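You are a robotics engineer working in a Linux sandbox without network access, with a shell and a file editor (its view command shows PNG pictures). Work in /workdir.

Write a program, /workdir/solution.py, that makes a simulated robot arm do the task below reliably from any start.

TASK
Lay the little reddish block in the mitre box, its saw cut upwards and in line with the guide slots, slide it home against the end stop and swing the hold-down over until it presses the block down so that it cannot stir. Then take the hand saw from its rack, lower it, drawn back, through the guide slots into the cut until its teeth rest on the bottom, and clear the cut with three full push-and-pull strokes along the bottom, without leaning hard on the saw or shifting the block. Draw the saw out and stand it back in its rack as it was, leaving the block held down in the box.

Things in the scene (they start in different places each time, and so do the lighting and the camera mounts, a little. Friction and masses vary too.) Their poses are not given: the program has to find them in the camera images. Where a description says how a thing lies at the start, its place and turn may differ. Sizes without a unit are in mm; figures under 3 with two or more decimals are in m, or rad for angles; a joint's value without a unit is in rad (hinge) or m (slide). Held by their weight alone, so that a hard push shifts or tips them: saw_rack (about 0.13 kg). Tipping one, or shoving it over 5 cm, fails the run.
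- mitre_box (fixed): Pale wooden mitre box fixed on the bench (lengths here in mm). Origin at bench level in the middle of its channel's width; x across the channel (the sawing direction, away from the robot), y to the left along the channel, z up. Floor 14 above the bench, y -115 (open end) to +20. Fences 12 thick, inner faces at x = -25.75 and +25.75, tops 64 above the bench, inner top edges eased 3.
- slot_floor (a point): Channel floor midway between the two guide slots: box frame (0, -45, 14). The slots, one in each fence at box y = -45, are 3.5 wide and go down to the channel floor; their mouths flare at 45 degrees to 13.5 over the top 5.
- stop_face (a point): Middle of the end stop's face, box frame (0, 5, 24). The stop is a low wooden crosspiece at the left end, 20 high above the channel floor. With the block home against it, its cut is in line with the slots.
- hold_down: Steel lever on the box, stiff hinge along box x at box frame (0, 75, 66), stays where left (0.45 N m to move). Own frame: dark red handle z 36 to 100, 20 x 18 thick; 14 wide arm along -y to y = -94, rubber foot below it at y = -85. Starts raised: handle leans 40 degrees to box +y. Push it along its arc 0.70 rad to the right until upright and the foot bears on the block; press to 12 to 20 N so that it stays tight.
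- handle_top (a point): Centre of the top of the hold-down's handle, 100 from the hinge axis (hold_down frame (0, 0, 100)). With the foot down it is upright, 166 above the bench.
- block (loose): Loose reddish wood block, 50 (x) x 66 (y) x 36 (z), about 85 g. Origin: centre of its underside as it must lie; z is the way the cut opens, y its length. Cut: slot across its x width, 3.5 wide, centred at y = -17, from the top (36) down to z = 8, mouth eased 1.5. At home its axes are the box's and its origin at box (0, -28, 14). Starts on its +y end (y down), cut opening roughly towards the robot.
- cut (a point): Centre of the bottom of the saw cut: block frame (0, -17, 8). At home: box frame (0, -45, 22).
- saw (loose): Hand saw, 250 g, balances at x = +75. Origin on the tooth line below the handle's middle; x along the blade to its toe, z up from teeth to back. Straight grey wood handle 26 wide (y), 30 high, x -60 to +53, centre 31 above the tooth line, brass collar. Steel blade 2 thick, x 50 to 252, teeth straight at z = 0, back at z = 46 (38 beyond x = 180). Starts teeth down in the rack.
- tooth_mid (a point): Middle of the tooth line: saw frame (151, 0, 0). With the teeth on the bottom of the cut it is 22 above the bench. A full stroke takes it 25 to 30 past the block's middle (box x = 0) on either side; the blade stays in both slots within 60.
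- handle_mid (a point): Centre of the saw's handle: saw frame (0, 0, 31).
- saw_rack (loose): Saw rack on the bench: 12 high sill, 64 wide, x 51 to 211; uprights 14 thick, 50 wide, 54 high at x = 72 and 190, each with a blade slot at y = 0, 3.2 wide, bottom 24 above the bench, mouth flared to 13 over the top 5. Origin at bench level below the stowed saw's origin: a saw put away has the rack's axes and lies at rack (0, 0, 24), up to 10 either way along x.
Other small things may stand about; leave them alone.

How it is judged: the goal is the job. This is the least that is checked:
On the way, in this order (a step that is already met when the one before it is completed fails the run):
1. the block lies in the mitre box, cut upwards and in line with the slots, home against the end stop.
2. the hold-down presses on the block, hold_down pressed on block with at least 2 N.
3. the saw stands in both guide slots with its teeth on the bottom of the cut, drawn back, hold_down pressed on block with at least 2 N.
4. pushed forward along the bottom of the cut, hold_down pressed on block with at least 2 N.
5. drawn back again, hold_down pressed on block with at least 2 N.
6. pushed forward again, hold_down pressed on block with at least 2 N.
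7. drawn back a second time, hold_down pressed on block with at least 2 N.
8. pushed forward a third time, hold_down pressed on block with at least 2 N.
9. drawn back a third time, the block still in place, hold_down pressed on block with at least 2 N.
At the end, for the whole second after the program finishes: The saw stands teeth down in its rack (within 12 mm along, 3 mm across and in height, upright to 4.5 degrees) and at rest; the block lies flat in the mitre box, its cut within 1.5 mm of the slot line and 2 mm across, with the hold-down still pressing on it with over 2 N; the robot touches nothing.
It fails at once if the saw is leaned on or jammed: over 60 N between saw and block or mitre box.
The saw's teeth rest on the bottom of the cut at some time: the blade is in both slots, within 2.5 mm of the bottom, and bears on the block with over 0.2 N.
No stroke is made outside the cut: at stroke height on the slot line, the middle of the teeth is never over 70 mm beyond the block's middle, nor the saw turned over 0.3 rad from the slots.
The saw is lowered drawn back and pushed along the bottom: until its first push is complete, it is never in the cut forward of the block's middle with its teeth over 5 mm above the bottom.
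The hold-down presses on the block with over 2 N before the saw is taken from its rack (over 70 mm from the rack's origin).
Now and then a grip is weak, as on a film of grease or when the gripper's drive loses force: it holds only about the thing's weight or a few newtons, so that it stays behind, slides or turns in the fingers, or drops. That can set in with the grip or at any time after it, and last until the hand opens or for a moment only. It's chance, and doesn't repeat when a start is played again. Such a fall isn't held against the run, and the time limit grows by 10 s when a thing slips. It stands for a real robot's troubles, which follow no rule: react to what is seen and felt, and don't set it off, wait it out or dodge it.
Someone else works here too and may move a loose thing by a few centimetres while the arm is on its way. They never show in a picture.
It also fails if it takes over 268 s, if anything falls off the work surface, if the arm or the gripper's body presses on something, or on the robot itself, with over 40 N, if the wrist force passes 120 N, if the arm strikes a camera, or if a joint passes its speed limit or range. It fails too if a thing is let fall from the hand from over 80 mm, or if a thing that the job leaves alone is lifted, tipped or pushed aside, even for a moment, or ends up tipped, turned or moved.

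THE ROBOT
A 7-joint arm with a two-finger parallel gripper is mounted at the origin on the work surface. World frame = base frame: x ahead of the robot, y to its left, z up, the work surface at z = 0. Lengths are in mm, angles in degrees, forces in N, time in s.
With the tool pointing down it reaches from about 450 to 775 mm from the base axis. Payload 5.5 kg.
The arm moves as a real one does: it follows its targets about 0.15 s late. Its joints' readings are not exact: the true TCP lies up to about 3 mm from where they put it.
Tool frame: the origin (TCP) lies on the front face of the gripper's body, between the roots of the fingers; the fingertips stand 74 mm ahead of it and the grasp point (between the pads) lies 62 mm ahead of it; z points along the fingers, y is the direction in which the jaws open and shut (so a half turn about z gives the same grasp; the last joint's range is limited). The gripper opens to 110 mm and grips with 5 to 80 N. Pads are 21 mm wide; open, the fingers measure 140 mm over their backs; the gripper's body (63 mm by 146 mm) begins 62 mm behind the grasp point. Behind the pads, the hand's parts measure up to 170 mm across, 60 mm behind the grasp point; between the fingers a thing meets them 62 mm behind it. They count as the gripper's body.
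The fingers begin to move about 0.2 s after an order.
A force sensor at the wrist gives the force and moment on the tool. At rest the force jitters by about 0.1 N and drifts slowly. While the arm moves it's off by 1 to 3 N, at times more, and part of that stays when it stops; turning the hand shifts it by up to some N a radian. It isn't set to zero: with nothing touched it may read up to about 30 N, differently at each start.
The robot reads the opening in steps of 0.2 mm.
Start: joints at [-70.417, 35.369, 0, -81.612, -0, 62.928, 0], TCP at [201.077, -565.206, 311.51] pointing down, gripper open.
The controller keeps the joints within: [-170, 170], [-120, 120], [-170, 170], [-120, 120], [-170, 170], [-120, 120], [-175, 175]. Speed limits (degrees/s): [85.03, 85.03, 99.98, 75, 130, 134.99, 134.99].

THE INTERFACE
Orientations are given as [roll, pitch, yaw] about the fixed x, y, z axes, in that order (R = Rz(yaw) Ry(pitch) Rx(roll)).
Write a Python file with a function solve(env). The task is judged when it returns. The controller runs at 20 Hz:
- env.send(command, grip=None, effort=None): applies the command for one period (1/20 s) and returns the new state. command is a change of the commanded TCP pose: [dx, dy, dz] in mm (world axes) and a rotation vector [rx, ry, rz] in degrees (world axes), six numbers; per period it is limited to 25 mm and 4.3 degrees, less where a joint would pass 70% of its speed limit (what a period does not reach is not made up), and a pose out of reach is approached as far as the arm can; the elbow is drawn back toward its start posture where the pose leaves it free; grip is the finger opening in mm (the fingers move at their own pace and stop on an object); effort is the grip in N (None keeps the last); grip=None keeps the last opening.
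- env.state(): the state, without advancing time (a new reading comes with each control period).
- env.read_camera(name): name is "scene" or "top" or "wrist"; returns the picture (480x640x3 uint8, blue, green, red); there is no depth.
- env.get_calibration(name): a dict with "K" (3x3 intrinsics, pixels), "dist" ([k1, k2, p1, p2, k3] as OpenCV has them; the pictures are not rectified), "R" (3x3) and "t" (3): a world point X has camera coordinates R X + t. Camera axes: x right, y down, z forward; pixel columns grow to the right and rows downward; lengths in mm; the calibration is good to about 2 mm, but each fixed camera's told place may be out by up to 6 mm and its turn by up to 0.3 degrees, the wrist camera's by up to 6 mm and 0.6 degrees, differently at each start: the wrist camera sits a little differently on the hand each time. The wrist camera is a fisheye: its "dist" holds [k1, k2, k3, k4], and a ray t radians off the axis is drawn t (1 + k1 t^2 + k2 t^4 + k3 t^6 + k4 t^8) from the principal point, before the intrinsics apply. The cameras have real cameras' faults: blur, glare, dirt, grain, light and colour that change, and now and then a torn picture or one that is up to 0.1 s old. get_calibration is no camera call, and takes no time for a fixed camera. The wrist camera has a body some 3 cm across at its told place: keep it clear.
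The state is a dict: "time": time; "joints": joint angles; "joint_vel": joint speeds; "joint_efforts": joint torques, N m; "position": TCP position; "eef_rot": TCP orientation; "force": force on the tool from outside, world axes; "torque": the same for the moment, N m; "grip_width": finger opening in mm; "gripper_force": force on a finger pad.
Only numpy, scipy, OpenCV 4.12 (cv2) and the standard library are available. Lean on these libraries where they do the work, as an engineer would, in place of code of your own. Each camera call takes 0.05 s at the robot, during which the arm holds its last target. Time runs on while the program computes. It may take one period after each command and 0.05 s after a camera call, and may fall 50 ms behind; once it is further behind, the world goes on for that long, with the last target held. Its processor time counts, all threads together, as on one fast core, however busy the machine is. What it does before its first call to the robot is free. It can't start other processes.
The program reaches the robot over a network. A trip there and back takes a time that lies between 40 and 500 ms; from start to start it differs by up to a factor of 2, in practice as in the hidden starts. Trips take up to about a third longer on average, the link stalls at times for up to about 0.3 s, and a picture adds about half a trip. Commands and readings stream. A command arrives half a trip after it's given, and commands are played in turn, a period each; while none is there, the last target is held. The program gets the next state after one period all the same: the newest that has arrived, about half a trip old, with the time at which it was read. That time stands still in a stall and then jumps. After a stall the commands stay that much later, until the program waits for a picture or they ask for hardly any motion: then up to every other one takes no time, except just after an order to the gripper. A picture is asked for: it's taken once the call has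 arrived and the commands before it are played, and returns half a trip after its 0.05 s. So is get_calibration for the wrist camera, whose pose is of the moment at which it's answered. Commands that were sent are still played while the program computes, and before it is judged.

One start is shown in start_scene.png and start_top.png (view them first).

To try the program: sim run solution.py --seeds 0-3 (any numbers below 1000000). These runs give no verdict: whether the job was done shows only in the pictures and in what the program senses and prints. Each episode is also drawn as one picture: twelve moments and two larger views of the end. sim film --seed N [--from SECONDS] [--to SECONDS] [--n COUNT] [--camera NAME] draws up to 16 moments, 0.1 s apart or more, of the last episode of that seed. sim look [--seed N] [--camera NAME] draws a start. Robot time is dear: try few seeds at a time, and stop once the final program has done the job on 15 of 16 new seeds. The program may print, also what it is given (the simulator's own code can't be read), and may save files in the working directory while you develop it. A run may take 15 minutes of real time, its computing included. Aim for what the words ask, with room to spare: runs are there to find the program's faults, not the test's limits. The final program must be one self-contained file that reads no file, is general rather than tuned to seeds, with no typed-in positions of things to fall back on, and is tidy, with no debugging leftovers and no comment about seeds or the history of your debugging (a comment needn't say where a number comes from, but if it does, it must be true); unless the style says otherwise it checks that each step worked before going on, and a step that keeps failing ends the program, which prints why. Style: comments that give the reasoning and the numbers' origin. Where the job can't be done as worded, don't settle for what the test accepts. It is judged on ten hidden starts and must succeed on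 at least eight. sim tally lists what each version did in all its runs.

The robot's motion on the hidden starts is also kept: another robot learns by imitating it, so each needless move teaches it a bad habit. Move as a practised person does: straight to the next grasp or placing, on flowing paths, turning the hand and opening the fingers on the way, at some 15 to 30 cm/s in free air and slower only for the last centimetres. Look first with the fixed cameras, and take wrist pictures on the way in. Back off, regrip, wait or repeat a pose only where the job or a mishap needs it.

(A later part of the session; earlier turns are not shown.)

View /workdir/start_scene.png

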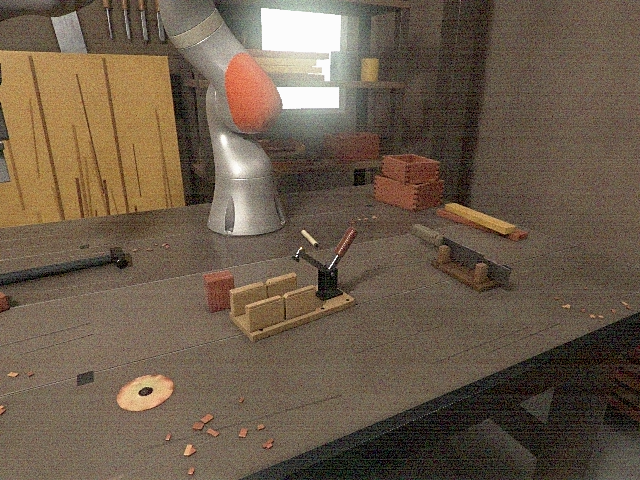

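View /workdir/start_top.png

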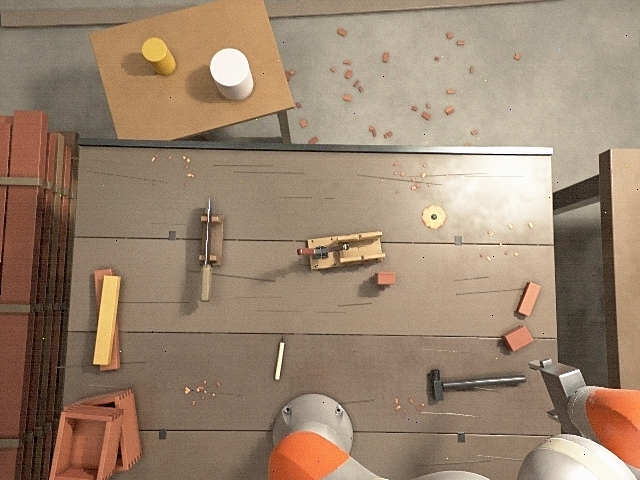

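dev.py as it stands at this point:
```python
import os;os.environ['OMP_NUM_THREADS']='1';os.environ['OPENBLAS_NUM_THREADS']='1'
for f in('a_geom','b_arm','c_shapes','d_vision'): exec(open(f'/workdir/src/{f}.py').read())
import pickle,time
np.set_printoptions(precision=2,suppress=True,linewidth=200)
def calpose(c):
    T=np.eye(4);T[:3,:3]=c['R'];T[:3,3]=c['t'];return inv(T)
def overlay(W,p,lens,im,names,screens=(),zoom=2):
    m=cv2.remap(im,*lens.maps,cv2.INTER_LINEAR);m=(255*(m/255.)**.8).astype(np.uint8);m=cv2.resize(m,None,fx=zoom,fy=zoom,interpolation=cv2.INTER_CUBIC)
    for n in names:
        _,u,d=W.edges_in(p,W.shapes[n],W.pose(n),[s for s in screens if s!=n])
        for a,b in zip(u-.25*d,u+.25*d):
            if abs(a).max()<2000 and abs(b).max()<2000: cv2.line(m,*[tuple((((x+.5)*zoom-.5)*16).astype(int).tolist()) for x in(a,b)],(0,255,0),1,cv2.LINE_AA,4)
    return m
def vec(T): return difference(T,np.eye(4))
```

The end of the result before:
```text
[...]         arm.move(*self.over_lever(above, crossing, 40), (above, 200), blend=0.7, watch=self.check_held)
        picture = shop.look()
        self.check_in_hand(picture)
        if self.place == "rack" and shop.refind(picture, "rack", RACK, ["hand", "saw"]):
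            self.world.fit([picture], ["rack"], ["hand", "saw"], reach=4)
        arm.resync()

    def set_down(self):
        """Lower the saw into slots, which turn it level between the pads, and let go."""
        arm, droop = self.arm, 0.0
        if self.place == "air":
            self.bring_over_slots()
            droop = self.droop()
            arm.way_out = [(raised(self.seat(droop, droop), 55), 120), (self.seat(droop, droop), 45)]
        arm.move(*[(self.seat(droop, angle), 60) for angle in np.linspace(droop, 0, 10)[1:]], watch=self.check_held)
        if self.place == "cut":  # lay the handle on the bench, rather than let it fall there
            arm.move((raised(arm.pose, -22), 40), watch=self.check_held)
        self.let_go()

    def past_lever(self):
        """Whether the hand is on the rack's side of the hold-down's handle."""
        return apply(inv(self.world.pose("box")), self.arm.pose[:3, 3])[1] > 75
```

```bash
cd /workdir && cat ov.py rp.py ed.py tr.py; ls data keep
```

```text
from dev import *
import sys
R=pickle.load(open(f'data/r{sys.argv[1]}.pkl','rb'));L={c:Lens(R[c+'_cal']) for c in('scene','top','wrist')};W=World();out={}
for idx,names,scr,loc,par in R['fits']:
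    for i in idx:
        n,im,s=R['pics'][i];W.local,W.parent=loc,par;W.shapes['hand']=hand_shape(s['grip_width'])
        out[i]=overlay(W,Picture(n,L[n],im),L[n],im,names,scr)
ims=[]
for i in ([int(x) for x in sys.argv[2:]] or range(2,len(R['pics']))):
    m=cv2.resize(out.get(i,R['pics'][i][1]),(800,570),interpolation=cv2.INTER_AREA);cv2.putText(m,'%d t=%.1f'%(i,R['pics'][i][2]['time']),(5,560),0,.8,(0,255,255),2);ims.append(m)
while len(ims)%3:ims.append(ims[0]*0)
cv2.imwrite('pics/a.png',np.vstack([np.hstack(ims[i:i+3]) for i in range(0,len(ims),3)]))
import os;os.environ['OMP_NUM_THREADS']='1';os.environ['OPENBLAS_NUM_THREADS']='1'
import glob,pickle,time
for f in sorted(glob.glob('/workdir/src/*.py')): exec(open(f).read())
np.set_printoptions(precision=2,suppress=True,linewidth=200)
def dbg(*a): print('  ',*[difference(x,np.eye(4)) if getattr(x,'shape',0)==(4,4) else round(float(x),2) if isinstance(x,(float,np.floating)) else x for x in a])
class Env:
    def __init__(s,R): s.R=R;s.i=0;s.st=R['pics'][0][2]
    def state(s): return s.st
    def get_calibration(s,n): return s.R[n+'_cal']
    def read_camera(s,n):
        while s.R['pics'][s.i][0]!=n: s.i+=1
        _,im,s.st=s.R['pics'][s.i];s.i+=1;return im
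    def send(s,*a,**k): return s.st
Arm.move=lambda *a,**k:None;Arm.settle=lambda s:None
def load(f,i,quiet=True):
    global dbg
    R=pickle.load(open(f,'rb'));e=Env(R);shop=Workshop(e);d=dbg;dbg=lambda*a:0;shop.survey();dbg=d;c=Clamping(shop)
    idx,_,_,loc,par=[x for x in R['fits'] if max(x[0])<i][-1];shop.world.local,shop.world.parent=dict(loc),dict(par);shop.mount_found=i>2
    shop.world.joint_error=[x[5] for x in R['steps'] if x[2]['time']<R['pics'][i][2]['time']][-1];e.i=i;p=shop.look();shop.arm.pose=shop.arm.measured()
    return shop,c,p
class Ed:
    def __init__(s,f): s.f='/workdir/'+f;s.t=open(s.f).read()
    def r(s,a,b):
        assert s.t.count(a)==1,(s.t.count(a),a);s.t=s.t.replace(a,b);return s
    def span(s,a,b,n):
        i=s.t.index(a);j=s.t.index(b,i) if b else len(s.t);s.t=s.t[:i]+n+s.t[j:];return s
    def w(s): open(s.f,'w').write(s.t)
from dev import *
import sys
L=pickle.load(open(f'data/r{sys.argv[1]}.pkl','rb'));a,b=map(float,sys.argv[2:4]);ev=int(sys.argv[4]) if len(sys.argv)>4 else 1
z=None
for c,g,s,pose,box,je in L['steps'][::ev]:
    if a<=s['time']<=b:
        w=np.r_[s['force']@box[:3,:3],s['torque']@box[:3,:3]];z=w if z is None else z
        m=inv(box)@kinematics(s['joints']+je)[0]@inv(TO_TCP)
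        print('%.2f'%s['time'],(inv(box)@pose)[:3,3],m[:3,3],(w-z)[:3].round(1),(w-z)[3:],'%.1f %.0f'%(s['grip_width'],s['gripper_force']),g if g is not None else '')
data:
coarse.pkl
ex_642.pkl
r0.pkl
r1.pkl
r10.pkl
r11.pkl
r12.pkl
r2.pkl
r20.pkl
r3.pkl
r4.pkl
r5.pkl
r6.pkl
r7.pkl
r8.pkl
r9.pkl
s0.pkl
s1.pkl
s10.pkl
s11.pkl
s12.pkl
s13.pkl
s14.pkl
s15.pkl
s16.pkl
s17.pkl
s18.pkl
s19.pkl
s2.pkl
s20.pkl
s21.pkl
s22.pkl
s23.pkl
s3.pkl
s4.pkl
s5.pkl
s6.pkl
s7.pkl
s8.pkl
s9.pkl
w0.pkl
w1.pkl

keep:
f10.pkl
f20.pkl
f4.pkl
f8.pkl
moved3.pkl
n12.pkl
n7.pkl
n9.pkl
slip0.pkl
```

```bash
cd /workdir && cat > chk.py <<'E'
from rp import *
import sys
for f in sys.argv[1:]:
    R=pickle.load(open(f,'rb'));L=Lens(R['wrist_cal']);W=World();print(f)
    for idx,names,scr,loc,par in R['fits']:
        if 'box' in names and R['pics'][idx[0]][0]=='wrist':
            n,im,s=R['pics'][idx[0]];W.local,W.parent=loc,par;W.shapes['hand']=hand_shape(s['grip_width'])
            p=Picture(n,L,im);box=W.pose('box');scr=[x for x in scr if x!='box']
            ys=np.arange(-4,4.1,.5);sc=W.match(p,BOX,box,np.outer(ys,box[:3,1]),screens=scr)
            t=time.time();s2,b2=W.best_match([p],BOX,[box],grid(4,.5,3),screens=scr)
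            print('  ',idx,names[1],'at0 %.2f'%sc[8],'besty',ys[sc.argmax()],'%.2f'%sc.max(),'3d %.2f'%s2,(inv(box)@b2)[:3,3],'%.2f'%(time.time()-t))
E
python3 chk.py keep/n12.pkl keep/n7.pkl keep/n9.pkl data/r{4,5,6,10,11,12}.pkl
```

```text
keep/n12.pkl
   [3] block at0 0.63 besty 0.5 0.63 3d 0.63 [ 0.05 -0.5   0.5 ] 0.01
   [5] lever at0 0.71 besty 0.0 0.71 3d 0.71 [0.39 1.05 2.  ] 0.01
   [7] saw at0 0.83 besty -2.5 0.84 3d 0.90 [ 0.55 -0.45 -0.5 ] 0.00
   [9] saw at0 0.00 besty -4.0 0.00 3d 0.00 [-3.57 -4.39 -4.  ] 0.00
   [11] saw at0 0.00 besty -4.0 0.00 3d 0.00 [-3.57 -4.38 -4.  ] 0.00
keep/n7.pkl
   [3] block at0 0.75 besty -2.0 0.77 3d 0.79 [ 0.08 -1.   -1.  ] 0.00
   [5] lever at0 0.75 besty -0.5 0.75 3d 0.78 [-0.04  0.5   2.5 ] 0.01
   [11] saw at0 0.00 besty -4.0 0.00 3d 0.00 [-3.67 -4.31 -4.  ] 0.00
keep/n9.pkl
   [5] block at0 0.45 besty -0.5 0.45 3d 0.46 [-0.   0.  -0.5] 0.01
   [8] lever at0 0.67 besty -0.5 0.67 3d 0.70 [0.04 0.5  3.  ] 0.01
   [10] saw at0 0.68 besty -2.0 0.74 3d 0.77 [ 0.19 -3.53 -4.  ] 0.00
data/r4.pkl
   [3] block at0 0.62 besty 0.0 0.62 3d 0.62 [0. 0. 0.] 0.01
   [5] lever at0 0.77 besty -1.0 0.79 3d 0.81 [-0. -0.  2.] 0.01
   [13] saw at0 0.76 besty -0.5 0.76 3d 0.79 [-1.06  0.37  2.5 ] 0.01
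data/r5.pkl
   [3] block at0 0.68 besty -0.5 0.71 3d 0.71 [ 0.1 -1.5  1. ] 0.00
   [5] lever at0 0.73 besty -0.5 0.74 3d 0.74 [ 0. -0.  1.] 0.01
   [7] saw at0 0.57 besty 0.5 0.58 3d 0.61 [-1.06  0.93  3.  ] 0.01
data/r6.pkl
   [5] block at0 0.53 besty -0.5 0.55 3d 0.55 [ 0. -0. -1.] 0.00
   [8] lever at0 0.56 besty -1.5 0.57 3d 0.58 [0.48 0.52 2.5 ] 0.01
   [10] saw at0 0.25 besty 2.0 0.25 3d 0.42 [-1.56  1.95  1.5 ] 0.01
data/r10.pkl
   [4] block at0 0.63 besty 0.5 0.63 3d 0.65 [ 0.11 -0.99  1.  ] 0.01
   [6] lever at0 0.81 besty -0.5 0.81 3d 0.82 [0.44 0.55 2.  ] 0.01
   [9] saw at0 0.72 besty 0.0 0.72 3d 0.73 [-0.55  0.44  3.  ] 0.01
data/r11.pkl
   [3] block at0 0.50 besty 0.5 0.51 3d 0.51 [0.43 0.56 0.  ] 0.01
   [5] lever at0 0.59 besty -3.5 0.74 3d 0.75 [ 0.35 -2.48  2.  ] 0.01
   [7] saw at0 0.78 besty -0.5 0.78 3d 0.81 [-0.07  0.5   1.5 ] 0.01
data/r12.pkl
   [3] block at0 0.63 besty 0.5 0.64 3d 0.64 [-0.  -0.   0.5] 0.01
   [16] block at0 0.59 besty 0.0 0.59 3d 0.59 [ 0. -0.  0.] 0.01
   [18] lever at0 0.72 besty 0.0 0.72 3d 0.73 [-0.05  0.5   1.  ] 0.01
   [20] saw at0 0.67 besty -2.0 0.75 3d 0.77 [ 0.05 -0.5   3.5 ] 0.01
```

```bash
cd /workdir && cat > ov2.py <<'E'
from dev import *
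import sys
ims=[]
for a in sys.argv[1:]:
    f,ii=a.split(':');R=pickle.load(open(f'data/r{f}.pkl','rb'));L=Lens(R['wrist_cal']);W=World()
    for idx,names,scr,loc,par in R['fits']:
        if str(idx[0]) in ii.split(',') and 'box' in names:
            n,im,s=R['pics'][idx[0]];W.local,W.parent=loc,par;W.shapes['hand']=hand_shape(s['grip_width'])
            m=cv2.resize(overlay(W,Picture(n,L,im),L,im,names,scr),(1000,712),interpolation=cv2.INTER_AREA);cv2.putText(m,f'{f}:{idx}',(5,700),0,.8,(0,255,255),2);ims.append(m)
while len(ims)%2:ims.append(ims[0]*0)
cv2.imwrite('pics/a.png',np.vstack([np.hstack(ims[i:i+2]) for i in range(0,len(ims),2)]))
E
python3 ov2.py 11:5,7 6:8,10
```

View /workdir/pics/a.png

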